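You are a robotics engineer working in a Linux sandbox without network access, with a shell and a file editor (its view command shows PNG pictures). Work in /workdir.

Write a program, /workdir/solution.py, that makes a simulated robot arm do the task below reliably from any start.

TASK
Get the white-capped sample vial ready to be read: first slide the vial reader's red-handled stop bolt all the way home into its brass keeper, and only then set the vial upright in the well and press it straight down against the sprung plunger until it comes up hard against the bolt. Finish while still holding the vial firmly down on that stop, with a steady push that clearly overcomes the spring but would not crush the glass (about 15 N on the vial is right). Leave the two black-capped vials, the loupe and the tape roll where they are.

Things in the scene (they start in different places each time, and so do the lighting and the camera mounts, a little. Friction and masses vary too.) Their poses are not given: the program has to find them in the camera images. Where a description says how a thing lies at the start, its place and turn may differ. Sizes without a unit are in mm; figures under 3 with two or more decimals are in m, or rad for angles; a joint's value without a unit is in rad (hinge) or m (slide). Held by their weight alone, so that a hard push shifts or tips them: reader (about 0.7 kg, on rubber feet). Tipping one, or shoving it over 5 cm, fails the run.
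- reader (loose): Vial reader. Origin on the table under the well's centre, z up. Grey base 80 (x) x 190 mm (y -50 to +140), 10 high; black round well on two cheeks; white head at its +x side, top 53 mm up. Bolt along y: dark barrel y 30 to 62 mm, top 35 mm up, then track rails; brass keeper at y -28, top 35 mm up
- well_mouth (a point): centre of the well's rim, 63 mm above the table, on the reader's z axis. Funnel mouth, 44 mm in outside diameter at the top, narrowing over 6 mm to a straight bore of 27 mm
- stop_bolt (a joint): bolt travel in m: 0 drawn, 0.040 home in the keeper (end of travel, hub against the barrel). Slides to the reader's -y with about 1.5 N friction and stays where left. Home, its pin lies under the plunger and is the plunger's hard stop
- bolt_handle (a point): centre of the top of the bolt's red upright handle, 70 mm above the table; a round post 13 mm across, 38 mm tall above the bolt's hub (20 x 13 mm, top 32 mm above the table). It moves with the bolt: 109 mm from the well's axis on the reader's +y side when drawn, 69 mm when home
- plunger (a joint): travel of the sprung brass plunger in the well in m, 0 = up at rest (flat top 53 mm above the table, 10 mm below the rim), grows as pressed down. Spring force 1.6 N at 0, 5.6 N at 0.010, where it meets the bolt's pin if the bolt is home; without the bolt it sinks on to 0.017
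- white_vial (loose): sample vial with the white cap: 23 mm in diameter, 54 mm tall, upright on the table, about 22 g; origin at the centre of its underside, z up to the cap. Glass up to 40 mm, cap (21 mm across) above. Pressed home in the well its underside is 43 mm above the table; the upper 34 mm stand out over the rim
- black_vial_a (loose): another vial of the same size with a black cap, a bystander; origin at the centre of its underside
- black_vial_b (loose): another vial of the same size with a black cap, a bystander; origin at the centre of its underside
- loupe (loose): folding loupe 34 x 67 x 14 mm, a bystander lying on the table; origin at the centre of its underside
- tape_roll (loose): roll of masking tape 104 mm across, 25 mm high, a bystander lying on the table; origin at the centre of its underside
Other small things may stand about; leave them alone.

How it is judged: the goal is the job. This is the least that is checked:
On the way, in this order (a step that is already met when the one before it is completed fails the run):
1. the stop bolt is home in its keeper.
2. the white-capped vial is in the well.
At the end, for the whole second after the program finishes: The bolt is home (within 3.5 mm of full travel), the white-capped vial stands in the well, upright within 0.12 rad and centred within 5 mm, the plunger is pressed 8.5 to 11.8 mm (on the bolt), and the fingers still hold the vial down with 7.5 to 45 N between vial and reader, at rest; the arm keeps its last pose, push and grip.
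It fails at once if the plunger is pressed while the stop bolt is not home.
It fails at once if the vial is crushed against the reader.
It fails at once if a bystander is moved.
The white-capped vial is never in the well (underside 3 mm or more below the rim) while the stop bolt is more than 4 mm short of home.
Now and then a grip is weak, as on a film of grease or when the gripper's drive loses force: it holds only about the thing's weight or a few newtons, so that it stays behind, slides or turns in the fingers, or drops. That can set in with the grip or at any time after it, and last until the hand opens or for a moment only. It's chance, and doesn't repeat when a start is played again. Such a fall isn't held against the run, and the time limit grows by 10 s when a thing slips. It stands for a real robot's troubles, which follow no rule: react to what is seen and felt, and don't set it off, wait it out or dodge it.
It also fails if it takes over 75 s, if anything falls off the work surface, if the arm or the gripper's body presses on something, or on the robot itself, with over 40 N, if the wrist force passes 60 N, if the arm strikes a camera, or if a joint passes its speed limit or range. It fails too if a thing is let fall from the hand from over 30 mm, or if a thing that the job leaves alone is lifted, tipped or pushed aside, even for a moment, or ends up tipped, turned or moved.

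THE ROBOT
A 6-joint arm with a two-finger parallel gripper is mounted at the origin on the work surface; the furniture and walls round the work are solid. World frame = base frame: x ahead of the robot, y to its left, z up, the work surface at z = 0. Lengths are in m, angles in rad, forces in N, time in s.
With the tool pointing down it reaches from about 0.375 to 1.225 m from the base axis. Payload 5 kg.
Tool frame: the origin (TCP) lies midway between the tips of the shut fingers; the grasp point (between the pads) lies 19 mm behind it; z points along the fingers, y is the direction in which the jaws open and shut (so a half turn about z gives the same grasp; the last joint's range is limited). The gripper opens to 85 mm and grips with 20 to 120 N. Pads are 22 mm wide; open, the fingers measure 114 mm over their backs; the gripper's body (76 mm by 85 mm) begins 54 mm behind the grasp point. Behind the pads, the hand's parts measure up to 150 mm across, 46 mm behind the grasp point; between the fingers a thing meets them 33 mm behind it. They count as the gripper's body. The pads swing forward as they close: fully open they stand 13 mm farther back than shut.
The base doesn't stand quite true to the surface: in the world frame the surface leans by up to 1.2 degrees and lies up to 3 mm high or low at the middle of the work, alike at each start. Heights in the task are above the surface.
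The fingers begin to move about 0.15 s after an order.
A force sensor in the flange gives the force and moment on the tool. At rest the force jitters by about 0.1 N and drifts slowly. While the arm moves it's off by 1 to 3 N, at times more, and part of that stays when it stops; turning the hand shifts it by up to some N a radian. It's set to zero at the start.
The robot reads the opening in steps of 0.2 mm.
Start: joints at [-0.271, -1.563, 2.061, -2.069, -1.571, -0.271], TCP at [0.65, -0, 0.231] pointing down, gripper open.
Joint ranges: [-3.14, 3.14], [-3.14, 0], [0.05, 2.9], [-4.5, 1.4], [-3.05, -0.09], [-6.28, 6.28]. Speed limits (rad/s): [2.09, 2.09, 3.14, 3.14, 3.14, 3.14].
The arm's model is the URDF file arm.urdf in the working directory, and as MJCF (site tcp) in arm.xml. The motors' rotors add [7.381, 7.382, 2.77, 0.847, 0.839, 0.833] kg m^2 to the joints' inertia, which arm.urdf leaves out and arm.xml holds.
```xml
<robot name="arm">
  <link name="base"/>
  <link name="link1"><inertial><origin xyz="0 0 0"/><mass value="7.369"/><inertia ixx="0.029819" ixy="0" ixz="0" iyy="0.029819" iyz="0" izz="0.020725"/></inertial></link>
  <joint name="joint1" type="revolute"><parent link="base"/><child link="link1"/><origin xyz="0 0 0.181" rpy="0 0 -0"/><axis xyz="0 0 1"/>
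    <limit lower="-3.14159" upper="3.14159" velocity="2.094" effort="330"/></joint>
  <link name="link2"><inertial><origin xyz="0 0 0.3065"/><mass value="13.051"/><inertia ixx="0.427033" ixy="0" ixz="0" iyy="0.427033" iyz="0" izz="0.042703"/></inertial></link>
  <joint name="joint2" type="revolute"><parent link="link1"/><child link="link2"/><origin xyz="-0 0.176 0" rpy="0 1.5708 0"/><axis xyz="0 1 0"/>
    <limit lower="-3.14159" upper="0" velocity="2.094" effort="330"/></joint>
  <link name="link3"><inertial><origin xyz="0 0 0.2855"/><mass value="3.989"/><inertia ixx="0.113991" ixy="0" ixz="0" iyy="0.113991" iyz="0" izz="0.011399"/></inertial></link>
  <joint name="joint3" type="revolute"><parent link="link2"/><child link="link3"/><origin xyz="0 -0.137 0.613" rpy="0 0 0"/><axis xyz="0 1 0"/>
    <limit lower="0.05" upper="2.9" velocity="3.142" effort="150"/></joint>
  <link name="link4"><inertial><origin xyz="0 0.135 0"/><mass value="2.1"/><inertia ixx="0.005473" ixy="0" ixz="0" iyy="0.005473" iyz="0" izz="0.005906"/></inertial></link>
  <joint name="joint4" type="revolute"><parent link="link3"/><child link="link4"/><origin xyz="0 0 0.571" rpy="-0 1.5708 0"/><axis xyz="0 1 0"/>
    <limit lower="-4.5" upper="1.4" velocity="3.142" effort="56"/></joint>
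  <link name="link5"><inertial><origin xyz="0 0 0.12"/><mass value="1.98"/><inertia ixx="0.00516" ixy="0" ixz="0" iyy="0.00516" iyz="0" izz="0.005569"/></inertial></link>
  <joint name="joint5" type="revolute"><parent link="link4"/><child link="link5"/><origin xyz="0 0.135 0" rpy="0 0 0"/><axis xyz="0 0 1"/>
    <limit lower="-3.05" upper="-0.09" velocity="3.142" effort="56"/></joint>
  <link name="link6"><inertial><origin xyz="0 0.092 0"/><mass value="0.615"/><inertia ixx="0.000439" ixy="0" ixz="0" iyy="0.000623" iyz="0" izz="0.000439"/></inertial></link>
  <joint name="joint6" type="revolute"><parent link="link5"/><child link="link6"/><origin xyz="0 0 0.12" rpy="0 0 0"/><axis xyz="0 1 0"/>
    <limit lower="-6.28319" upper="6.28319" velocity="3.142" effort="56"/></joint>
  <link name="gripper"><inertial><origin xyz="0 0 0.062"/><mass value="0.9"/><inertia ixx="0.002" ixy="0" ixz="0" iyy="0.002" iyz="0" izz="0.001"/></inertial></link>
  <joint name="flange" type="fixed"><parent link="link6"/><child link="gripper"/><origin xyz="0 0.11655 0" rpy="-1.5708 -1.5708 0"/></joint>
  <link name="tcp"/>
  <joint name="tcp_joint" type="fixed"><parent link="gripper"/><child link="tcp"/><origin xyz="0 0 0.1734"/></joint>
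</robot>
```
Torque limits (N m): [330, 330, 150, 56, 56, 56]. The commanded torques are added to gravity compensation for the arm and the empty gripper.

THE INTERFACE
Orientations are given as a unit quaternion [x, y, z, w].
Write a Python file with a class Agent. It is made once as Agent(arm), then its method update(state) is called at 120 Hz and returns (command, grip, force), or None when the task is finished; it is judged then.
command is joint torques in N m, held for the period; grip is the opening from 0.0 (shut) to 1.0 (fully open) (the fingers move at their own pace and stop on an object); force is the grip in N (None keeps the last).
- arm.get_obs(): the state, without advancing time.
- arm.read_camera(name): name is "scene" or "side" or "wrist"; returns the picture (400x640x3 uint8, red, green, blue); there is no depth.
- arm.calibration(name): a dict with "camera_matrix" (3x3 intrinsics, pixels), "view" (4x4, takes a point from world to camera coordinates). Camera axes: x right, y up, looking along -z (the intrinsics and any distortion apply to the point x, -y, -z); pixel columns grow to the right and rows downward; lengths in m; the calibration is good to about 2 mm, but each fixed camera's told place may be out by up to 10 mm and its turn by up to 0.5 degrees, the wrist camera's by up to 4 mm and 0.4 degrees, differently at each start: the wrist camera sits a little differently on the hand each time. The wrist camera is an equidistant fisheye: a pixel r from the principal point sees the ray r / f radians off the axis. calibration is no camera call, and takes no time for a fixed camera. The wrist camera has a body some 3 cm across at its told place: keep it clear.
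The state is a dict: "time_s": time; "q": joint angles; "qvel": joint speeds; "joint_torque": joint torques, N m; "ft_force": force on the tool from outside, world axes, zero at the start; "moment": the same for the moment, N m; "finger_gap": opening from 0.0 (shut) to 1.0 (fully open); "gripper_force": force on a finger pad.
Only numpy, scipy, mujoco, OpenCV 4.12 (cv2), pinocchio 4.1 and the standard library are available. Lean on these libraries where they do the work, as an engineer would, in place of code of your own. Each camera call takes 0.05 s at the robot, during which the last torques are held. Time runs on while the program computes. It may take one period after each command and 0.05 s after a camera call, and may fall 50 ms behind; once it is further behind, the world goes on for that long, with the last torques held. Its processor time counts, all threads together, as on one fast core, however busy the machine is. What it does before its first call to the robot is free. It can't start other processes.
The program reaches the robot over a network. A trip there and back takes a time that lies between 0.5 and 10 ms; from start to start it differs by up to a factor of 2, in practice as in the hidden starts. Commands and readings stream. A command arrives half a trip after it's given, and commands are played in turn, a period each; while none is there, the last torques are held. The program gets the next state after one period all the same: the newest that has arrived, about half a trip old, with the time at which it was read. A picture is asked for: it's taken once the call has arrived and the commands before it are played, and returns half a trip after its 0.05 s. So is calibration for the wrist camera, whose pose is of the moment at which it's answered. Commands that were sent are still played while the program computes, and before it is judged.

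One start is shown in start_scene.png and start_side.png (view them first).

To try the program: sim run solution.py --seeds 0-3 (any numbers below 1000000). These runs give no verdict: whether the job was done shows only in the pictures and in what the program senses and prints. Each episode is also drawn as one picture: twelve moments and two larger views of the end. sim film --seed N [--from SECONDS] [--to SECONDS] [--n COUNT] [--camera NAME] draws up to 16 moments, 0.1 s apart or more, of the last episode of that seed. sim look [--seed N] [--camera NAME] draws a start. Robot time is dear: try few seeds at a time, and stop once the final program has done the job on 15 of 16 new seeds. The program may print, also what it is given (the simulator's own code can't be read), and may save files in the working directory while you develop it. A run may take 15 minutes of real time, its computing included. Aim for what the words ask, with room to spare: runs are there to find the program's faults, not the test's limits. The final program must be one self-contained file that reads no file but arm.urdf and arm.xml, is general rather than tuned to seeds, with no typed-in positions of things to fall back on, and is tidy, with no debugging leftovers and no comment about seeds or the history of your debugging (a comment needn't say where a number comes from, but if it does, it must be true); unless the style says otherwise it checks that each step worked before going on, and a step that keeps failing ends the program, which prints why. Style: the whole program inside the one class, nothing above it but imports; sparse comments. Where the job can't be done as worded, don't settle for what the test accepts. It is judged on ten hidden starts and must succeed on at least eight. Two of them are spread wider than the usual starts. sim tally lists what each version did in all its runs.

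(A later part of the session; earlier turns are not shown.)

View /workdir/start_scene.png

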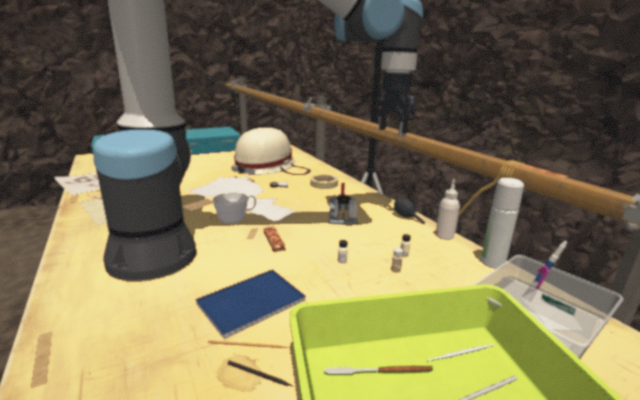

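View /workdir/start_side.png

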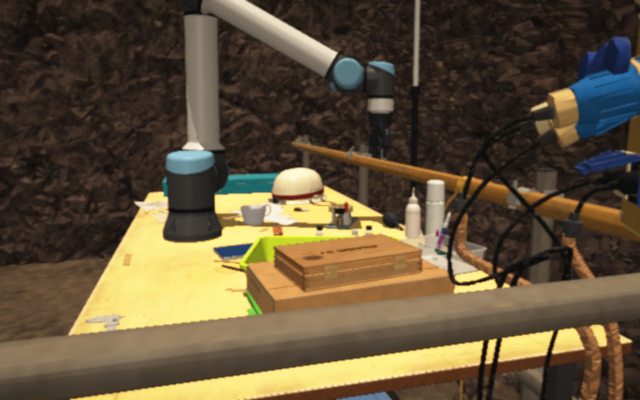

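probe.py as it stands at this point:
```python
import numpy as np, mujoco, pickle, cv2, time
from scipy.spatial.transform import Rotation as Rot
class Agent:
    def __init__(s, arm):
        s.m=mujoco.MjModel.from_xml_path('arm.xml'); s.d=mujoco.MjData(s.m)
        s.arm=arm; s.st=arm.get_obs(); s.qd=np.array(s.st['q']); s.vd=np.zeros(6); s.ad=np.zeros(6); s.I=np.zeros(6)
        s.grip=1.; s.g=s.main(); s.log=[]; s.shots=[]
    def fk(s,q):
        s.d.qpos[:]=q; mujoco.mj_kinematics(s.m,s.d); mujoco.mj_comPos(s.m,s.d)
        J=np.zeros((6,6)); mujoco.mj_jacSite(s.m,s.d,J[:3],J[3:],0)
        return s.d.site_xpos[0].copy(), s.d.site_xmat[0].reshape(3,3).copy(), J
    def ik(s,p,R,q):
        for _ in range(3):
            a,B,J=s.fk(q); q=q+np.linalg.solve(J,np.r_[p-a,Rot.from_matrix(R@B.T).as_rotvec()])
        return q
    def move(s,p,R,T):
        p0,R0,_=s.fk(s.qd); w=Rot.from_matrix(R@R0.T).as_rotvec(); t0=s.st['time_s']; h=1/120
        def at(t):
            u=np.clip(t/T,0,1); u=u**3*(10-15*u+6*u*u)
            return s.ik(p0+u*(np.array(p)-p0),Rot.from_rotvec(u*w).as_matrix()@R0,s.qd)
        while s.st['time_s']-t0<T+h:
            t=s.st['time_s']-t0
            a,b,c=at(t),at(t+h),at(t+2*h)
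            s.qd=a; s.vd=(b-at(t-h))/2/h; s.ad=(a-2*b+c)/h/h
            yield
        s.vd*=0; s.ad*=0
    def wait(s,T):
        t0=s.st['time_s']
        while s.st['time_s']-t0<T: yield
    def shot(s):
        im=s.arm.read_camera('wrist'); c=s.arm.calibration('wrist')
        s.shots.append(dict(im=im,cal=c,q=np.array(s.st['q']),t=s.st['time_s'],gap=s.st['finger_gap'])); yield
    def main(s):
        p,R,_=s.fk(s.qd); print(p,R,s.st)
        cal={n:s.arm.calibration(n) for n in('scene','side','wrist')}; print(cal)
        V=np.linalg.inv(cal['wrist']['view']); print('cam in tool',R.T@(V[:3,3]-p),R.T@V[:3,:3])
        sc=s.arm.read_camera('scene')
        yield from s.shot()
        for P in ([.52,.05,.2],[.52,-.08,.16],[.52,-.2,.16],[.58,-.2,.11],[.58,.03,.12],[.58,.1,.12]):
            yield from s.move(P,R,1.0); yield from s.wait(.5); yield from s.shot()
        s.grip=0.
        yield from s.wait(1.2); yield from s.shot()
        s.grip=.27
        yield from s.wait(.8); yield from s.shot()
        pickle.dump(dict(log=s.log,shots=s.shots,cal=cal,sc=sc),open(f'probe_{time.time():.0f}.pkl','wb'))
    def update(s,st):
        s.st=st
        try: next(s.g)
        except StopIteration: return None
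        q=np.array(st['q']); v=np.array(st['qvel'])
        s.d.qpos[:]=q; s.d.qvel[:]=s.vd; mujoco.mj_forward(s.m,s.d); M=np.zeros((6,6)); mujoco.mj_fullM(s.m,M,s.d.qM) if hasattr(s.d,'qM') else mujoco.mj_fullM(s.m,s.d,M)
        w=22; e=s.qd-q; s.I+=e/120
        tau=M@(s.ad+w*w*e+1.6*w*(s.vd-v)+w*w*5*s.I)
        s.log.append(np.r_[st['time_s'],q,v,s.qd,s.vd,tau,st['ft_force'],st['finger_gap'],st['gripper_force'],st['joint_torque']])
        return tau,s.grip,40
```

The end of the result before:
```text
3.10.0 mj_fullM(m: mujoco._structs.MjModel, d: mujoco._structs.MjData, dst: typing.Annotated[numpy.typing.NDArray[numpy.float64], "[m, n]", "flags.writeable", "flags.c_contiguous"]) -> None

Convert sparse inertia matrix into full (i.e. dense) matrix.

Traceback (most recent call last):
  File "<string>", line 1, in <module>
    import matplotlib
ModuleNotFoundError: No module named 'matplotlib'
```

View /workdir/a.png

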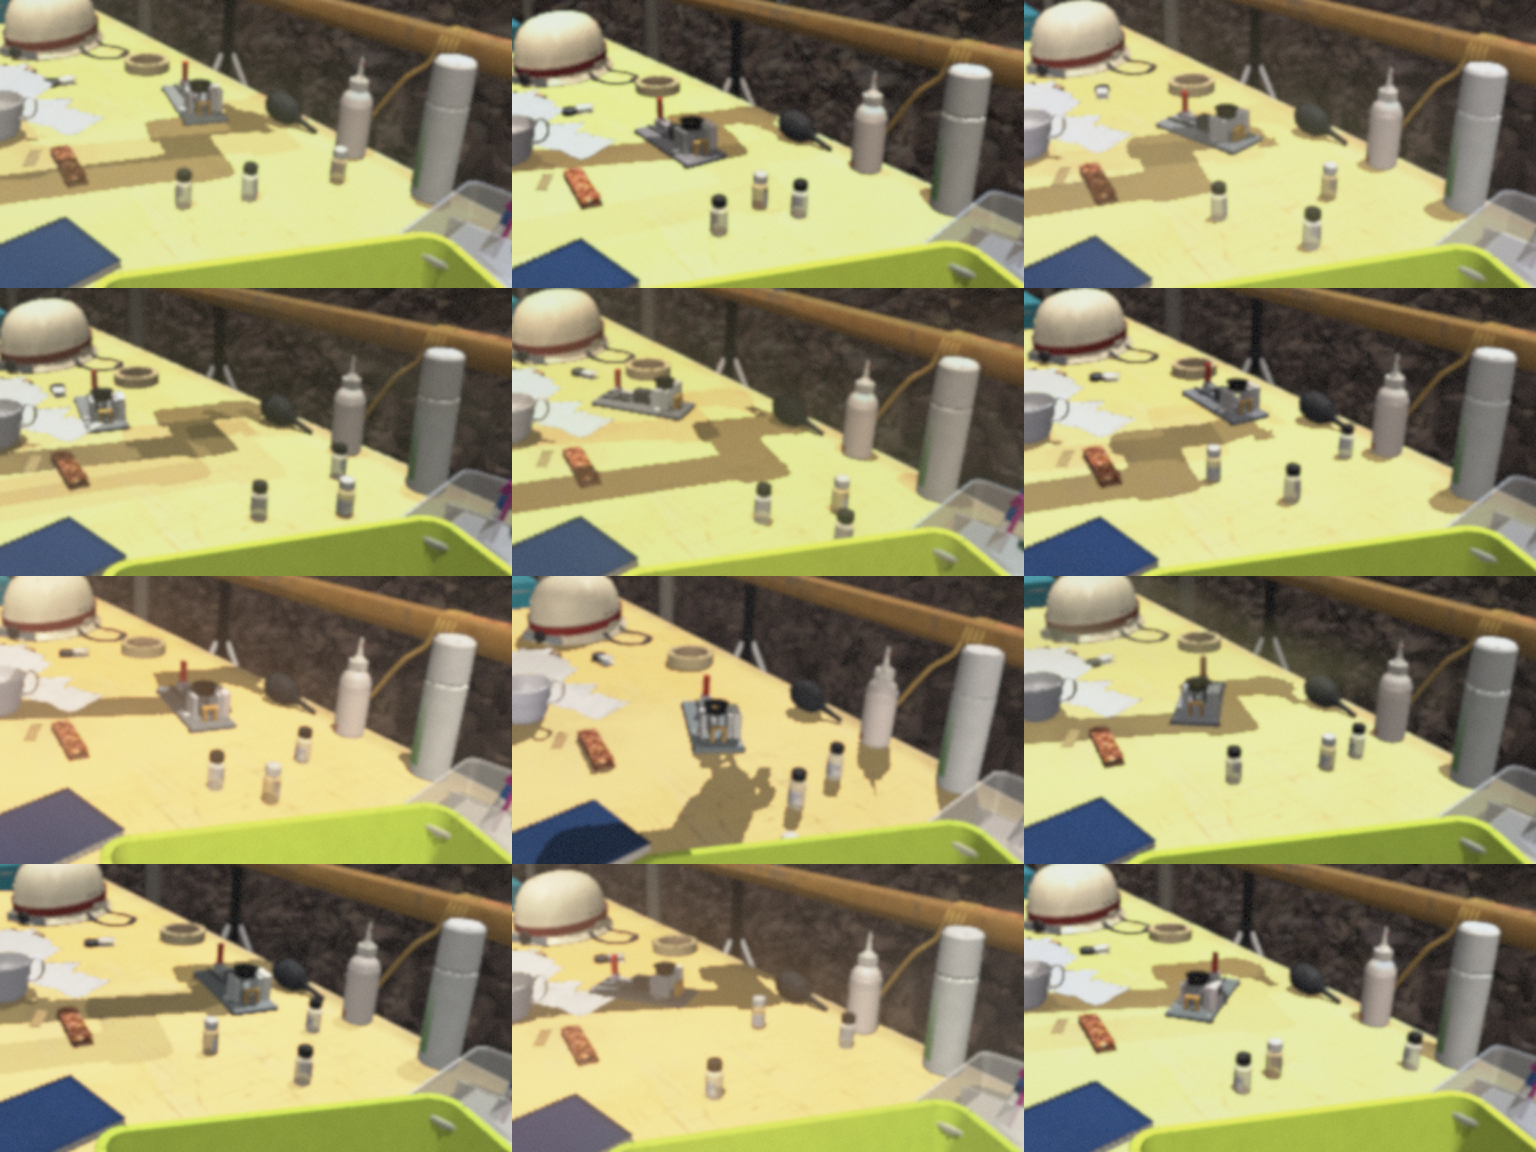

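```bash
cd /workdir; sed -i "s/mujoco.mj_fullM(s.m,M,s.d.qM) if hasattr(s.d,'qM') else //" probe.py; sim run probe.py --seeds 0; ls . pics
```

```text
seed 0: ran (12.99 s)
  peaks (forces smoothed over 0.04 s; joint_speed as a share of its limit): {'wrist_N': 2.0, 'joint_speed': 0.33}
  printed:
    [6.49493615e-01 1.38903278e-04 2.30546437e-01] [[ 9.99999072e-01  1.77777829e-05 -1.36246385e-03]
     [ 1.82847391e-05 -9.99999931e-01  3.72076242e-04]
     [-1.36245714e-03 -3.72100809e-04 -9.99999003e-01]] {'time_s': 0.0, 'q': array([-0.27099765, -1.56292964,  2.06205466, -2.06851537, -1.57079901,
           -0.27101201]), 'qvel': array([ 0.00162765, -0.00094263, -0.00329033, -0.00136349, -0.00271418,
           -0.00010712]), 'joint_torque': array([-7.46220720e-01, -4.09634701e+01, -4.17893388e+01, -4.15670809e+00,
           -1.24617861e-02,  4.82543622e-03]), 'ft_force': array([0., 0., 0.]), 'moment': array([-6.15304141e-05, -8.65752584e-04,  5.23702742e-04]), 'gripper_force': 0.0, 'finger_gap': 1.0004683840749415}
    {'scene': {'camera_matrix': array([[366.31499201,   0.        , 323.99866419],
           [  0.        , 366.31499201, 202.83836007],
           [  0.        ,   0.        ,   1.        ]]), 'view': array([[ 0.86951883, -0.49137967, -0.04983001, -0.39202594],
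           [ 0.20683802,  0.27066617,  0.94019033, -0.16221675],
           [-0.44850312, -0.82781993,  0.33698533, -0.81791851],
           [ 0.        ,  0.        ,  0.        ,  1.        ]])}, 'side': {'camera_matrix': array([[496.23048778,   0.        , 325.88397032],
           [  0.        , 496.23048778, 201.67250657],
           [  0.        ,   0.        ,   1.        ]]), 'view': array([[ 0.96372745, -0.26357485, -0.04192498, -0.43672354],
           [ 0.08089441,  0.13878277,  0.98701339, -0.11118255],
           [-0.25433344, -0.9546034 ,  0.15507049, -1.62685192],
           [ 0.        ,  0.        ,  0.        ,  1.        ]])}, 'wrist': {'camera_matrix': array([[309.70691629,   0.        , 323.69821661],
           [  0.        , 309.70691629, 197.99472567],
           [  0.        ,   0.        ,   1.        ]]), 'view': array([[-9.16455339e-04, -9.99999529e-01,  3.18782220e-04,
             2.16059122e-02],
           [ 9.61716284e-01, -9.68731262e-04, -2.74045346e-01,
            -5.88744041e-01],
           [ 2.74045525e-01,  5.54277317e-05,  9.61716719e-01,
            -5.55088846e-01],
           [ 0.00000000e+00,  0.00000000e+00,  0.00000000e+00,
             1.00000000e+00]])}}
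    cam in tool [ 0.06865746 -0.02097902 -0.14202821] [[-9.35173546e-04  9.62088748e-01  2.72734974e-01]
     [ 9.99999325e-01  1.08780087e-03 -4.08411375e-04]
     [-6.89609332e-04  2.72734408e-01 -9.62089116e-01]]
seed 0 drawn, picture: /workdir/pics/film_1_0.png
1 run
.:
a.png
arm.urdf
arm.xml
b.png
pics
probe.py
probe_1799213919.pkl
start_scene.png
start_side.png

pics:
film_1_0.png
look_1.png
look_10.png
look_11.png
look_12.png
look_13.png
look_14.png
look_15.png
look_16.png
look_17.png
look_18.png
look_19.png
look_2.png
look_20.png
look_3.png
look_4.png
look_5.png
look_6.png
look_7.png
look_8.png
look_9.png
```

```bash
cd /workdir; cat > an.py <<'E'
import pickle,glob,cv2,numpy as np,mujoco
np.set_printoptions(precision=3,suppress=True,linewidth=200)
D=pickle.load(open(sorted(glob.glob('probe_*.pkl'))[-1],'rb'))
I=[s['im'][...,::-1] for s in D['shots']]
cv2.imwrite('a.png',np.vstack([np.hstack(I[k:k+3]) for k in range(0,9,3)]))
m=mujoco.MjModel.from_xml_path('arm.xml'); d=mujoco.MjData(m)
def fk(q):
    d.qpos[:]=q; mujoco.mj_kinematics(m,d); return d.site_xpos[0].copy(), d.site_xmat[0].reshape(3,3).copy()
for s in D['shots']:
    p,R=fk(s['q']); V=np.linalg.inv(s['cal']['view']); print(s['t'],s['gap'],1e3*R.T@(V[:3,3]-p),1e3*(R.T@V[:3,:3])[[0,1,1],[2,2,1]])
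L=np.array(D['log'])
for r in L[::12]:
    print('%.2f'%r[0],1e3*(fk(r[1:7])[0]-fk(r[13:19])[0]),r[19:25].round(2),r[25:31].round(1),r[31:36].round(2))
print(np.unique(np.diff(L[:,0]).round(4),return_counts=True)); print(L[-100:,7:13].std(0),L[-100:,1:7].std(0)*1e3)
E
python an.py
```

View /workdir/a.png

```text
0.0 1.0004683840749415 [  68.658  -20.979 -142.028] [272.734  -0.407   1.088]
1.6167 1.0004683840749415 [  68.647  -21.016 -141.989] [272.693  -0.339   0.988]
3.1917 1.0004683840749415 [  68.541  -21.033 -141.831] [273.131  -0.237   1.045]
4.7667 1.0004683840749415 [  68.734  -21.146 -142.093] [272.576  -0.577   0.689]
6.3417 1.0004683840749415 [  68.593  -20.966 -142.135] [272.751  -0.663   1.312]
7.9167 1.0004683840749415 [  68.635  -21.049 -142.028] [272.772  -0.366   0.876]
9.4917 1.0004683840749415 [  68.729  -20.897 -142.047] [272.73   -0.5     1.186]
10.7583 0.0 [  68.776  -20.968 -142.268] [272.283  -0.348   1.194]
11.625 0.26978922716627635 [  68.79   -20.996 -142.248] [272.452  -0.599   1.095]
0.00 [0. 0. 0.] [0. 0. 0. 0. 0. 0.] [-0.6  0.7  0.7  0.1  0.1  0. ] [0. 0. 0. 1. 0.]
0.20 [-0.028  0.014 -0.002] [ 0.   -0.04  0.05 -0.01  0.    0.  ] [ 1.6 -8.3  4.9  0.   0.1  0.1] [ 0.02 -0.11  0.05  1.    0.  ]
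0.30 [-0.001  0.003  0.023] [ 0.02 -0.14  0.18 -0.04  0.    0.02] [  2.9 -11.6   7.3  -0.   -0.    0.1] [ 0.51 -1.2   0.82  1.    0.  ]
0.40 [ 0.063 -0.028  0.015] [ 0.03 -0.25  0.32 -0.07  0.    0.03] [  3.6 -11.7   6.6   0.1  -0.1   0.1] [ 0.64 -0.78  0.71  1.    0.  ]
0.50 [ 0.103 -0.008  0.053] [ 0.04 -0.33  0.42 -0.08  0.    0.04] [ 2.2 -8.7  3.8  0.1  0.1  0.2] [ 0.8  -0.37  0.36  1.    0.  ]
0.60 [ 0.076 -0.005  0.061] [ 0.05 -0.37  0.45 -0.08  0.    0.05] [ 1.1 -2.1  0.8  0.1  0.   0. ] [-0.48 -0.31 -0.13  1.    0.  ]
0.70 [0.06  0.005 0.013] [ 0.05 -0.36  0.41 -0.05  0.    0.05] [-0.8  4.  -2.   0.1 -0.  -0. ] [-1.32  0.07 -0.36  1.    0.  ]
0.80 [ 0.048  0.007 -0.022] [ 0.04 -0.28  0.31 -0.03  0.    0.04] [-3.4  9.2 -4.7 -0.   0.1 -0.1] [-1.25  0.74 -0.86  1.    0.  ]
0.90 [-0.048 -0.037 -0.055] [ 0.03 -0.17  0.18 -0.01  0.    0.03] [-3.6 12.3 -6.8 -0.2  0.  -0.1] [-1.2   0.36 -0.88  1.    0.  ]
1.00 [-0.061 -0.029 -0.003] [ 0.01 -0.06  0.06 -0.    0.    0.01] [-1.5  9.5 -3.7 -0.1 -0.  -0.2] [-0.28  0.66 -0.72  1.    0.  ]
1.10 [-0.095  0.034 -0.032] [ 0. -0.  0. -0.  0.  0.] [-0.4  0.5  0.2  0.1 -0.  -0. ] [ 0.1   0.18 -0.23  1.    0.  ]
1.20 [-0.03  -0.003 -0.003] [ 0. -0.  0. -0.  0.  0.] [ 1.2 -1.3 -0.2 -0.1  0.1 -0. ] [ 0.65  0.17 -0.28  1.    0.  ]
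1.30 [-0.067  0.052 -0.024] [ 0. -0.  0. -0.  0.  0.] [-1.1 -1.1 -0.6 -0.1 -0.   0. ] [ 0.31 -0.04 -0.05  1.    0.  ]
1.40 [-0.007  0.008  0.003] [ 0. -0.  0. -0.  0.  0.] [-0.2  0.1 -0.1 -0.  -0.  -0. ] [ 0.37  0.35 -0.48  1.    0.  ]
1.50 [ 0.007  0.016 -0.016] [ 0. -0.  0. -0.  0.  0.] [ 0.1 -0.8  0.4 -0.   0.   0.1] [ 0.44  0.2  -0.13  1.    0.  ]
1.60 [ 0.002 -0.028 -0.02 ] [ 0. -0.  0. -0.  0.  0.] [ 0.7 -1.5  0.5  0.   0.1 -0. ] [ 0.32  0.33 -0.42  1.    0.  ]
1.75 [ 0.017 -0.013 -0.025] [-0.04  0.    0.01 -0.01 -0.   -0.04] [-8.   2.5  1.2 -0.2 -0.  -0.9] [ 0.75  1.33 -0.49  1.    0.  ]
1.85 [ 0.016 -0.025  0.035] [-0.16  0.01  0.04 -0.05 -0.   -0.16] [-14.6   4.6   2.   -0.2  -0.2  -1.2] [0.62 1.44 0.12 1.   0.  ]
1.95 [-0.018  0.037  0.02 ] [-0.3   0.04  0.07 -0.11 -0.   -0.3 ] [-13.6   5.1   0.6  -0.5  -0.   -1.1] [ 1.05  2.02 -0.42  1.    0.  ]
2.05 [0.017 0.104 0.044] [-0.42  0.07  0.09 -0.15 -0.   -0.42] [-9.7  5.1  0.2 -0.3 -0.1 -1. ] [1.18 1.08 0.34 1.   0.  ]
2.15 [0.022 0.126 0.051] [-0.46  0.1   0.08 -0.18 -0.   -0.46] [-4.1  4.4 -0.1 -0.3 -0.  -0.3] [-0.95  1.65 -0.57  1.    0.  ]
2.25 [0.027 0.094 0.028] [-0.44  0.12  0.06 -0.18 -0.   -0.44] [ 3.5 -0.3 -0.3  0.   0.1  0.4] [-0.1   0.01  0.59  1.    0.  ]
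2.35 [-0.013  0.028  0.028] [-0.34  0.11  0.03 -0.15 -0.   -0.34] [ 9.1 -3.1 -0.9  0.1  0.1  0.7] [ 0.06 -0.69 -1.1   1.    0.  ]
2.45 [-0.019 -0.025  0.004] [-0.21  0.08  0.01 -0.09 -0.   -0.21] [12.5 -5.9  0.3  0.5  0.1  1.1] [-0.33  0.14 -0.7   1.    0.  ]
2.55 [-0.04  -0.103 -0.025] [-0.08  0.03  0.   -0.04 -0.   -0.08] [10.1 -5.7  0.2  0.4  0.1  0.9] [-0.13 -0.64 -0.37  1.    0.  ]
2.65 [-0.052 -0.129 -0.053] [-0.  0.  0. -0. -0. -0.] [ 2.8 -0.9  0.3  0.1  0.1  0.3] [ 0.42  0.27 -0.34  1.    0.  ]
2.75 [-0.033 -0.058 -0.063] [-0.  0.  0. -0.  0. -0.] [-0.7  0.2 -0.   0.  -0.1 -0. ] [ 0.05  0.51 -0.5   1.    0.  ]
2.85 [ 0.003  0.006 -0.022] [-0.  0.  0. -0.  0. -0.] [-0.3 -0.2 -0.  -0.  -0.1  0. ] [-0.    0.28 -0.4   1.    0.  ]
2.95 [ 0.012 -0.005 -0.007] [-0.  0.  0. -0.  0. -0.] [-0.3  0.2 -0.4 -0.   0.  -0.1] [ 0.11  0.44 -0.48  1.    0.  ]
3.05 [ 0.062 -0.055  0.067] [-0.  0.  0. -0.  0. -0.] [-0.1  0.3  0.2  0.1 -0.1 -0. ] [ 0.34  0.35 -0.39  1.    0.  ]
3.15 [-0.029 -0.025 -0.009] [-0.  0.  0. -0.  0. -0.] [-0.4  0.  -0.4 -0.1  0.  -0. ] [ 0.47  0.3  -0.83  1.    0.  ]
3.31 [-0.259  0.07  -0.233] [-0.01  0.   -0.   -0.   -0.   -0.01] [-6.2  1.3 -0.8 -0.1 -0.  -0.5] [ 0.28  0.56 -0.63  1.    0.  ]
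3.41 [ 0.041 -0.026  0.038] [-0.1   0.02 -0.01 -0.   -0.   -0.1 ] [-12.1   5.   -1.4   0.   -0.2  -0.9] [-0.97  1.31 -0.07  1.    0.  ]
3.51 [ 0.111 -0.014  0.083] [-0.22  0.04 -0.04 -0.01 -0.   -0.22] [-12.5   4.9  -1.2  -0.   -0.1  -1.1] [ 0.2   2.15 -0.78  1.    0.  ]
3.61 [0.105 0.058 0.089] [-0.32  0.07 -0.06 -0.01 -0.   -0.32] [-9.1  4.2 -1.6 -0.1 -0.  -0.7] [-0.49  1.2  -2.09  1.    0.  ]
3.71 [0.068 0.079 0.055] [-0.37  0.1  -0.09 -0.02 -0.   -0.37] [-4.8  3.6 -1.7 -0.  -0.1 -0.3] [-0.19 -0.17 -0.16  1.    0.  ]
3.81 [0.011 0.071 0.006] [-0.35  0.12 -0.1  -0.02 -0.   -0.35] [ 2.5  0.9 -0.1 -0.   0.1  0.2] [ 0.18 -0.29 -0.97  1.    0.  ]
3.91 [0.008 0.038 0.007] [-0.29  0.11 -0.09 -0.01 -0.   -0.29] [ 7.5 -3.9  1.1  0.1  0.1  0.6] [ 0.4   0.07 -0.81  1.    0.  ]
4.01 [-0.01   0.012 -0.002] [-0.19  0.08 -0.07 -0.01 -0.   -0.19] [ 9.7 -5.2  1.9  0.1  0.1  0.7] [-0.27  0.49 -0.35  1.    0.  ]
4.11 [-0.023 -0.074 -0.02 ] [-0.09  0.04 -0.03 -0.   -0.   -0.09] [ 9.3 -4.8  2.2  0.2  0.1  0.7] [ 0.16 -0.75 -0.04  1.    0.  ]
4.21 [-0.056 -0.118 -0.011] [-0.01  0.01 -0.   -0.   -0.   -0.01] [ 4.8 -2.   1.3  0.   0.1  0.3] [-0.11  0.31 -0.39  1.    0.  ]
4.31 [-0.04  -0.062 -0.042] [-0.  0. -0. -0. -0. -0.] [-0.3  0.7  0.1 -0.  -0.   0.1] [ 0.07  0.73 -0.84  1.    0.  ]
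4.41 [-0.007 -0.011 -0.007] [-0.  0. -0. -0. -0. -0.] [ 0.8  0.6  0.5  0.1  0.  -0. ] [-0.04  0.77 -0.57  1.    0.  ]
4.51 [-0.016 -0.048 -0.004] [-0.  0. -0. -0. -0. -0.] [ 0.1 -0.8  0.1 -0.  -0.1  0.1] [ 0.05  0.44 -0.67  1.    0.  ]
4.61 [-0.038  0.001 -0.017] [-0.  0. -0. -0. -0. -0.] [-0.9  1.5  0.3  0.1 -0.  -0.1] [-0.27  0.7  -0.58  1.    0.  ]
4.71 [ 0.032 -0.035  0.032] [-0.  0. -0. -0. -0. -0.] [ 0.3 -0.3  0.5 -0.  -0.  -0. ] [-0.17  0.65 -0.28  1.    0.  ]
4.86 [0.2   0.211 0.071] [ 0.    0.01 -0.   -0.    0.    0.  ] [-1.2  3.5 -0.6 -0.2 -0.1  0.2] [-0.33  0.51 -0.56  1.    0.  ]
4.96 [ 0.029 -0.023  0.014] [ 0.03  0.07 -0.02 -0.05  0.    0.03] [ 3.6  8.4 -0.5 -0.5  0.1  0.4] [-0.92  0.55 -0.2   1.    0.  ]
5.06 [-0.075 -0.048 -0.014] [ 0.07  0.16 -0.04 -0.12  0.    0.07] [ 2.  11.5 -0.3 -0.5 -0.   0.4] [-0.59 -0.4   0.04  1.    0.  ]
5.16 [-0.068 -0.044  0.024] [ 0.1   0.25 -0.07 -0.18  0.    0.1 ] [ 2.1 10.  -0.9 -0.5 -0.1  0.2] [-2.35 -0.48 -0.62  1.    0.  ]
5.26 [-0.077 -0.089  0.068] [ 0.12  0.3  -0.09 -0.21  0.    0.12] [ 1.9  3.8 -1.1 -0.1 -0.1  0.1] [-0.48 -0.82  0.6   1.    0.  ]
5.36 [-0.057 -0.02   0.037] [ 0.12  0.31 -0.1  -0.21  0.    0.12] [-0.7 -1.2 -0.  -0.  -0.1 -0.1] [-0.6   0.34  0.55  1.    0.  ]
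5.46 [-0.02   0.032  0.011] [ 0.1   0.26 -0.09 -0.17  0.    0.1 ] [-1.1 -6.4 -0.3  0.1 -0.  -0.1] [-0.9   0.02 -0.09  1.    0.  ]
5.56 [-0.022 -0.008 -0.049] [ 0.07  0.19 -0.07 -0.12  0.    0.07] [-1.  -9.4  0.7  0.4 -0.1 -0.2] [-0.06  0.31 -0.12  1.    0.  ]
5.66 [ 0.029  0.033 -0.039] [ 0.03  0.09 -0.03 -0.06  0.    0.03] [-2.  -9.4  0.6  0.3 -0.  -0.3] [ 0.13  0.16 -0.58  1.    0.  ]
5.76 [ 0.053  0.044 -0.056] [ 0.01  0.02 -0.01 -0.01  0.    0.01] [-1.2 -6.2 -0.2  0.1 -0.1 -0.2] [ 0.14 -0.12 -0.18  1.    0.  ]
5.86 [ 0.031  0.005 -0.062] [ 0.  0. -0. -0. -0.  0.] [-0.7 -0.6 -0.1  0.1  0.1  0.1] [-0.26  0.3  -0.04  1.    0.  ]
5.96 [ 0.02  -0.053  0.013] [ 0.  0. -0. -0. -0.  0.] [0.6 1.1 0.2 0.  0.1 0.1] [-0.39  0.18 -0.25  1.    0.  ]
6.06 [ 0.006  0.035 -0.03 ] [ 0.  0. -0. -0. -0.  0.] [-0.4 -1.5 -0.4 -0.1  0.1  0. ] [-0.18  0.23 -0.06  1.    0.  ]
6.16 [-0.005  0.016 -0.02 ] [ 0.  0. -0. -0. -0.  0.] [-0.3  0.2  0.5  0.1  0.   0. ] [-0.25  0.24 -0.41  1.    0.  ]
6.26 [ 0.036 -0.009  0.035] [ 0.  0. -0. -0. -0.  0.] [ 0.3 -0.6 -0.2  0.   0.  -0.1] [-0.17  0.26 -0.29  1.    0.  ]
6.41 [-0.092 -0.067  0.177] [ 0. -0.  0.  0.  0.  0.] [2.6 2.8 0.3 0.1 0.4 0.1] [-0.39  0.12 -0.11  1.    0.  ]
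6.51 [0.042 0.063 0.067] [ 0.09 -0.04  0.03  0.    0.    0.09] [16.  -9.6  3.5  0.2  0.1  1.3] [-1.37 -1.93 -0.43  1.    0.  ]
6.61 [ 0.053  0.04  -0.05 ] [ 0.27 -0.1   0.09  0.01  0.    0.27] [22.  -8.3  3.6  0.1  0.2  1.8] [-0.73 -2.4  -0.71  1.    0.  ]
6.71 [ 0.018 -0.037 -0.09 ] [ 0.46 -0.15  0.14  0.02  0.    0.46] [21.2 -7.8  2.   0.1  0.2  1.7] [ 1.06 -1.79  0.57  1.    0.  ]
6.81 [ 0.099 -0.148 -0.   ] [ 0.62 -0.16  0.13  0.03  0.    0.62] [14.5 -1.2 -0.2  0.2  0.1  1.3] [ 0.1  -2.06 -0.53  1.    0.  ]
6.91 [ 0.135 -0.21   0.075] [ 0.7  -0.13  0.09  0.04  0.    0.7 ] [ 3.2  5.6 -1.7  0.1 -0.1  0.5] [-1.38  0.58  0.61  1.    0.  ]
7.01 [ 0.013 -0.175 -0.005] [ 0.66 -0.07  0.03  0.04  0.    0.66] [-7.8  6.8 -2.3  0.  -0.2 -0.6] [-0.46  0.31  0.26  1.    0.  ]
7.11 [-0.072 -0.05  -0.006] [ 0.51 -0.02 -0.01  0.03  0.    0.51] [-17.3   5.7  -2.   -0.1  -0.3  -1.3] [-0.66  2.37  0.39  1.    0.  ]
7.21 [-0.109  0.034 -0.05 ] [ 0.29 -0.   -0.02  0.02  0.    0.29] [-20.7   2.2  -0.4  -0.1  -0.2  -1.6] [-0.62  2.31 -0.4   1.    0.  ]
7.31 [-0.085  0.184 -0.025] [ 0.08  0.   -0.01  0.    0.    0.08] [-15.6   0.9  -0.1  -0.2  -0.2  -1.2] [-0.05  0.82 -0.61  1.    0.  ]
7.41 [-0.044  0.248  0.001] [ 0.  0. -0.  0.  0.  0.] [-1.2 -0.1  0.3  0.1  0.1 -0.1] [-0.39 -0.52 -0.19  1.    0.  ]
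7.51 [-0.035  0.1   -0.013] [ 0.  0. -0.  0.  0.  0.] [-0.7  0.5 -0.  -0.1 -0.   0. ] [-0.06 -0.45 -0.43  1.    0.  ]
7.61 [-0.066  0.047 -0.063] [ 0.  0. -0.  0.  0.  0.] [-1.6  0.4  0.2  0.  -0.   0. ] [-0.08 -0.23 -0.5   1.    0.  ]
7.71 [ 0.018 -0.006  0.021] [ 0.  0. -0.  0.  0.  0.] [ 0.3 -0.7  0.1 -0.   0.1  0. ] [-0.1  -0.13 -0.62  1.    0.  ]
7.81 [ 0.027 -0.056  0.027] [ 0.  0. -0.  0.  0.  0.] [ 0.2 -0.8  0.3 -0.1  0.1 -0.1] [ 0.2  -0.14 -0.64  1.    0.  ]
7.91 [-0.021  0.001 -0.01 ] [ 0.  0. -0.  0.  0.  0.] [ 0.2  0.4 -0.   0.   0.1 -0.1] [ 0.33 -0.08 -0.48  1.    0.  ]
8.06 [-0.018  0.073  0.012] [ 0.02  0.   -0.    0.    0.    0.02] [4.5 1.1 0.1 0.1 0.1 0.4] [ 0.52 -0.45 -0.36  1.    0.  ]
8.16 [-0.02  -0.041 -0.022] [ 0.08  0.   -0.    0.    0.    0.08] [ 7.  -0.4  0.5  0.1  0.1  0.5] [-0.24 -0.72 -0.45  1.    0.  ]
8.26 [ 0.004 -0.031 -0.012] [ 0.15  0.01 -0.01  0.    0.    0.15] [ 7.7  0.9 -0.2  0.   0.   0.6] [ 0.12 -0.91 -0.35  1.    0.  ]
8.36 [ 0.042 -0.079 -0.011] [ 0.21  0.02 -0.02  0.    0.    0.21] [ 4.9 -0.7  0.3 -0.1  0.2  0.5] [-0.37 -1.9  -0.03  1.    0.  ]
8.46 [-0.014 -0.075 -0.002] [ 0.23  0.02 -0.02  0.    0.    0.23] [ 1.5  1.9 -0.1  0.   0.   0.2] [-0.64 -0.2  -0.18  1.    0.  ]
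8.56 [-0.04  -0.018 -0.037] [ 0.22  0.03 -0.03  0.    0.    0.22] [-1.2 -0.5 -0.3  0.  -0.1 -0.1] [-0.59  0.08 -0.08  1.    0.  ]
8.66 [0.048 0.016 0.054] [ 0.17  0.02 -0.03  0.    0.    0.17] [-4.9 -0.7  0.5  0.  -0.2 -0.4] [-0.52 -0.92 -0.84  1.    0.  ]
8.76 [-0.011  0.02   0.005] [ 0.11  0.02 -0.02  0.    0.    0.11] [-6.6 -1.1  0.3 -0.  -0.1 -0.6] [ 1.01  0.63 -0.51  1.    0.  ]
8.86 [-0.055  0.06  -0.048] [ 0.04  0.01 -0.01  0.    0.    0.04] [-5.6 -1.1  0.8  0.  -0.1 -0.4] [-0.52  0.6  -0.49  1.    0.  ]
8.96 [0.017 0.047 0.009] [ 0.  0. -0.  0.  0.  0.] [-1.9  0.1 -0.   0.1  0.  -0.1] [-0.37 -0.19 -0.4   1.    0.  ]
9.06 [0.04  0.042 0.014] [ 0.  0. -0.  0.  0.  0.] [-0.7  0.5  0.  -0.1  0.   0. ] [-0.58 -0.43 -0.13  1.    0.  ]
9.16 [ 0.013 -0.008  0.003] [ 0.  0. -0.  0.  0.  0.] [0.4 1.1 0.3 0.1 0.  0. ] [-0.37 -0.17 -0.21  1.    0.  ]
9.26 [-0.028 -0.022 -0.001] [ 0.  0. -0.  0.  0.  0.] [ 0.   0.4  0.1  0.   0.  -0. ] [-0.78 -0.35  0.    1.    0.  ]
9.36 [-0.008  0.014 -0.021] [ 0.  0. -0.  0.  0.  0.] [ 0.2 -0.2  0.3 -0.1 -0.   0.1] [-0.5   0.1  -0.23  1.    0.  ]
9.46 [ 0.029 -0.019  0.017] [ 0.  0. -0.  0.  0.  0.] [ 0.1 -0.8  0.3  0.   0.1 -0. ] [-0.23 -0.22  0.12  1.    0.  ]
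9.61 [ 0.064 -0.081 -0.   ] [ 0.  0. -0.  0.  0.  0.] [-0.2  1.3  0.3  0.   0.  -0. ] [-0.31 -0.37  0.11  1.    0.  ]
9.71 [-0.075  0.06  -0.045] [ 0.  0. -0.  0.  0.  0.] [-1.5 -0.5 -0.3 -0.  -0.  -0. ] [-0.53 -0.65 -0.5   0.99  0.  ]
9.81 [-0.016  0.065  0.025] [ 0.  0. -0.  0.  0.  0.] [0.8 0.5 0.2 0.1 0.  0.1] [-0.5  -0.79  0.06  0.84  0.  ]
9.91 [-0.023  0.031 -0.007] [ 0.  0. -0.  0.  0.  0.] [-0.2  0.5 -0.5 -0.  -0.1  0.1] [-0.67 -0.7  -0.07  0.68  0.  ]
10.01 [ 0.012 -0.001  0.009] [ 0.  0. -0.  0.  0.  0.] [-0.2  1.   0.6  0.1  0.  -0. ] [-0.58 -0.83  0.19  0.5   0.  ]
10.11 [-0.023 -0.021 -0.021] [ 0.  0. -0.  0.  0.  0.] [ 0.   0.6 -0.  -0.   0.1 -0. ] [-0.71 -0.54  0.36  0.31  0.  ]
10.21 [-0.031 -0.019 -0.025] [ 0.  0. -0.  0.  0.  0.] [-1.   1.2  0.2  0.  -0.   0.1] [-0.43 -0.7  -0.03  0.13  0.  ]
10.31 [-0.009  0.005 -0.011] [ 0.  0. -0.  0.  0.  0.] [-0.5 -0.9  0.1 -0.  -0.1  0. ] [-0.46 -0.83  0.16  0.    0.  ]
10.41 [-0.007  0.002 -0.006] [ 0.  0. -0.  0.  0.  0.] [ 0.6  0.   0.2 -0.   0.   0. ] [-0.55 -0.62  0.3   0.    0.  ]
10.51 [-0.002  0.028 -0.002] [ 0.  0. -0.  0.  0.  0.] [-1.4 -1.5 -0.6 -0.  -0.   0. ] [-0.34 -0.43  0.38  0.    0.  ]
10.61 [0.026 0.    0.029] [ 0.  0. -0.  0.  0.  0.] [-0.2  0.5  0.5  0.1  0.   0.1] [-0.41 -0.6   0.25  0.    0.  ]
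10.71 [-0.004  0.007 -0.036] [ 0.  0. -0.  0.  0.  0.] [ 1.  -0.2 -0.4 -0.  -0.  -0. ] [-0.21 -0.54  0.32  0.    0.  ]
10.86 [0.235 0.019 0.259] [ 0.  0. -0.  0.  0.  0.] [-0.4 -0.5  0.1  0.   0.1 -0.1] [-0.35 -0.4   0.73  0.    0.  ]
10.96 [-0.028  0.005 -0.019] [ 0.  0. -0.  0.  0.  0.] [-0.9  0.8 -0.5 -0.1 -0.   0.1] [-0.27 -0.09 -0.15  0.    0.  ]
11.06 [-0.083 -0.029 -0.089] [ 0.  0. -0.  0.  0.  0.] [ 1.1  0.8 -0.1 -0.1 -0.  -0. ] [-0.3  -0.19 -0.04  0.14  0.  ]
11.16 [-0.022 -0.037 -0.033] [ 0.  0. -0.  0.  0.  0.] [-0.3  0.  -0.2 -0.  -0.1 -0.1] [-0.64 -0.25 -0.05  0.27  0.  ]
11.26 [-0.03   0.023 -0.032] [ 0.  0. -0.  0.  0.  0.] [-0.6 -0.9  0.1 -0.1 -0.  -0. ] [-0.72 -0.57 -0.2   0.27  0.  ]
11.36 [ 0.004 -0.016 -0.027] [ 0.  0. -0.  0.  0.  0.] [ 0.7 -0.8  0.4  0.   0.1 -0. ] [-0.88  0.   -0.55  0.27  0.  ]
11.46 [ 0.019 -0.011  0.004] [ 0.  0. -0.  0.  0.  0.] [-0.2 -0.   0.3 -0.   0.  -0. ] [-0.48 -0.16 -0.31  0.27  0.  ]
11.56 [-0.033  0.005 -0.019] [ 0.  0. -0.  0.  0.  0.] [ 0.  -0.2 -0.3 -0.  -0.1  0.1] [-0.88 -0.18 -0.17  0.27  0.  ]
(array([0.008, 0.008, 0.058, 0.058, 0.067, 0.108]), array([886, 446,   5,   1,   1,   1]))
[0.002 0.002 0.002 0.002 0.002 0.002] [0.028 0.06  0.095 0.065 0.067 0.051]
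```

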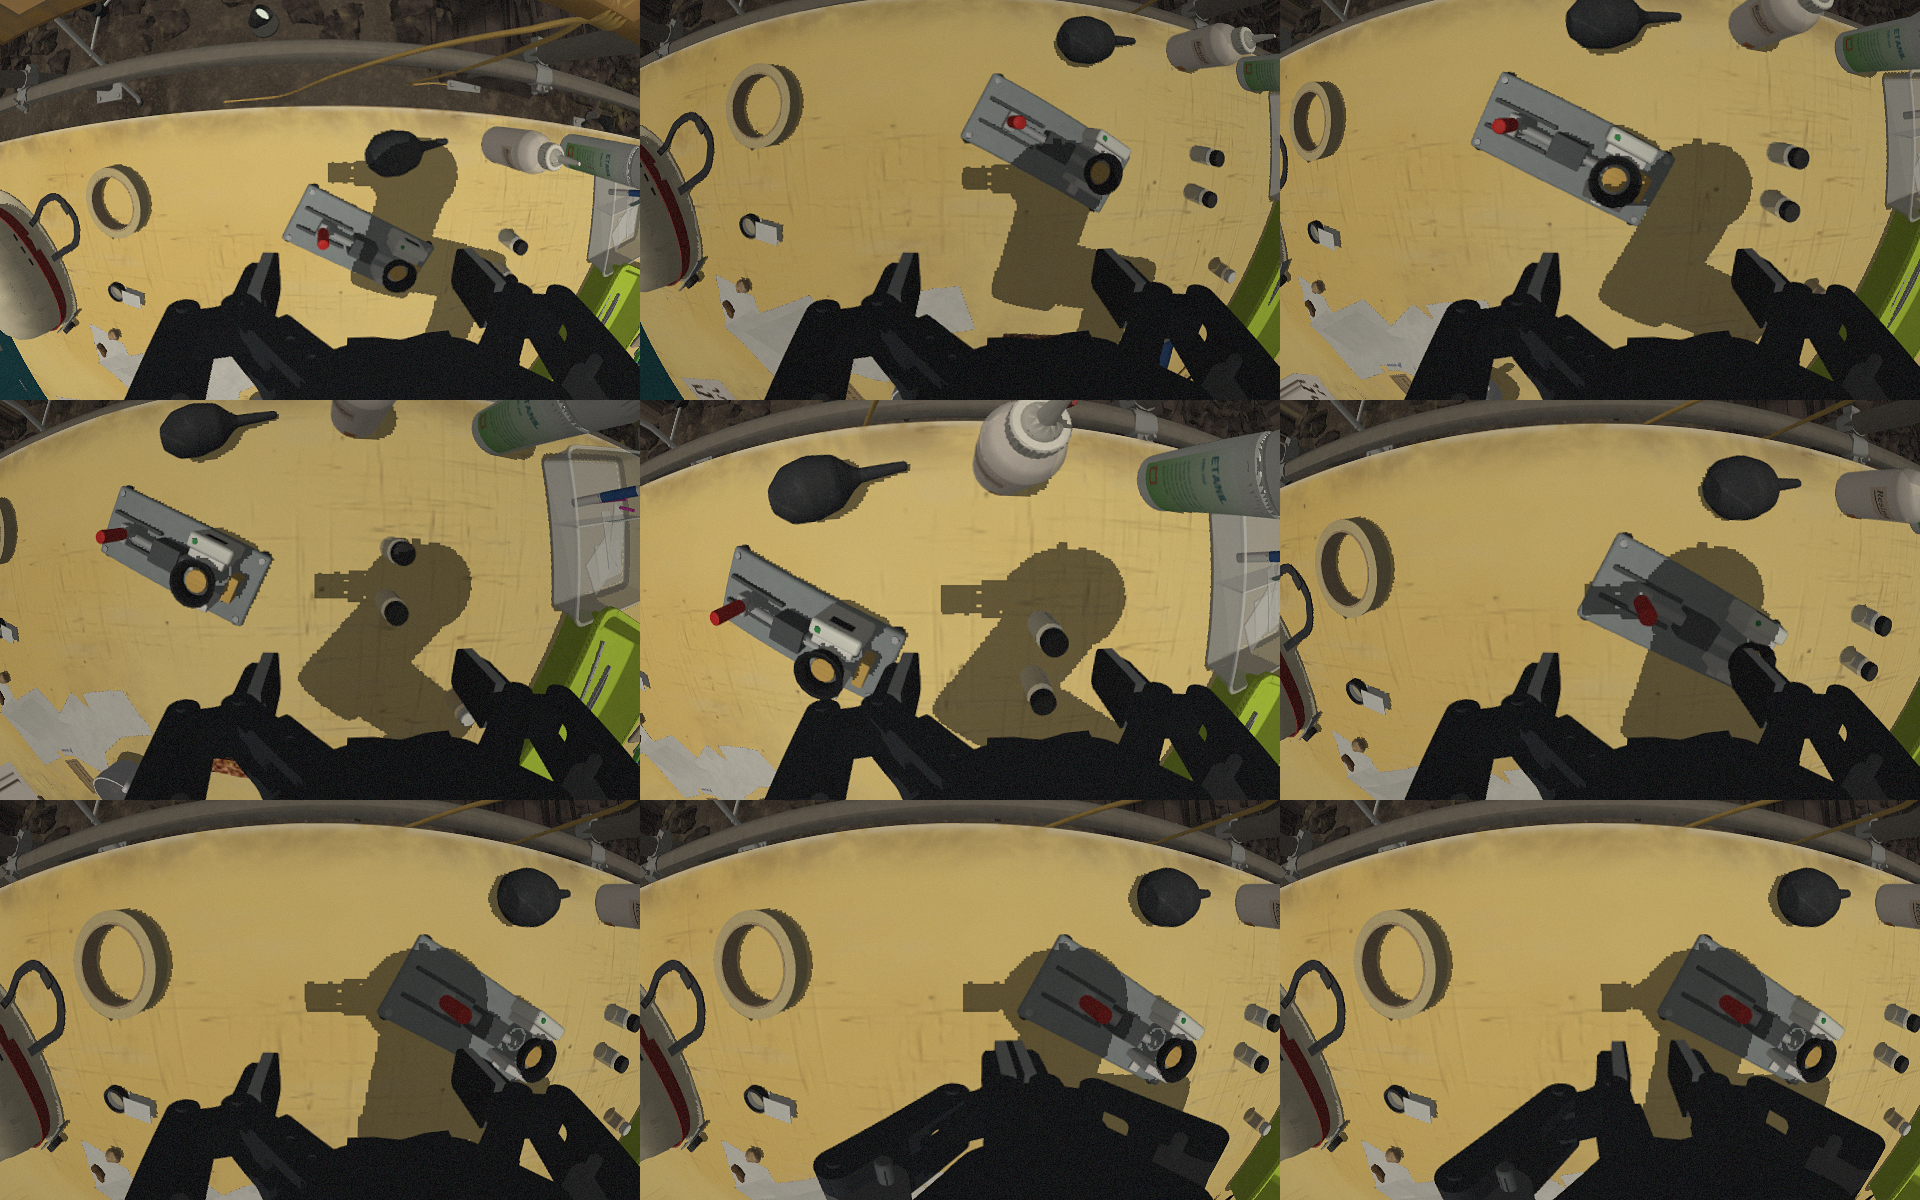

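```bash
cd /workdir; cat > an2.py <<'E'
import pickle,glob,cv2,numpy as np
np.set_printoptions(precision=3,suppress=True,linewidth=200)
D=pickle.load(open(sorted(glob.glob('probe_*.pkl'))[0],'rb'))
S=D['shots']
def crop(i,x,y,r=40): return cv2.resize(S[i]['im'][y-r:y+r,x-r:x+r,::-1],(400,400),interpolation=cv2.INTER_CUBIC)
C=[crop(2,335,180),crop(1,462,172),crop(3,195,180),crop(6,535,255),crop(1,580,270),crop(3,462,315),crop(4,408,235),crop(3,395,210),crop(1,377,122),crop(5,365,210),crop(4,88,212),crop(6,600,330)]
cv2.imwrite('a.png',np.vstack([np.hstack(C[k:k+4]) for k in (0,4,8)]))
def ray(s,u,v):
    K=s['cal']['camera_matrix'];V=np.linalg.inv(s['cal']['view']);a=np.array([u-K[0,2],v-K[1,2]])/K[0,0];t=np.linalg.norm(a)
    return V[:3,3],V[:3,:3]@np.r_[a[0]/t*np.sin(t),-a[1]/t*np.sin(t),-np.cos(t)]
def tri(*o):
    A=0;b=0
    for i,u,v in o:
        c,d=ray(S[i],u,v);P=np.eye(3)-np.outer(d,d);A=A+P;b=b+P@c
    return np.linalg.solve(A,b)
print('well',tri((1,461,172),(2,335,180),(3,195,180),(4,182,269)))
print('handle',tri((1,376,122),(2,218,126),(3,102,137),(4,76,219)))
print('blk',tri((1,575,158),(2,518,158),(3,403,152),(4,413,242)))
print('bottle tip',tri((0,580,165),(1,630,38)))
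def on(i,u,v,z):
    c,d=ray(S[i],u,v);return c+d*(z-c[2])/d[2]
print('bottle base',on(4,380,60,0.0),'can',on(4,515,80,0), 'white',on(1,592,277,.054),'box',on(3,555,200,0),'tray',on(3,590,215,.08))
E
python an2.py
```

View /workdir/a.png

```text
well [ 0.534 -0.068  0.055]
handle [0.58  0.024 0.067]
blk [ 0.555 -0.247  0.042]
bottle tip [ 0.689 -0.218  0.15 ]
bottle base [ 0.693 -0.225  0.   ] can [ 0.689 -0.354  0.   ] white [ 0.382 -0.335  0.054] box [ 0.5  -0.47  0.  ] tray [ 0.507 -0.453  0.08 ]
```

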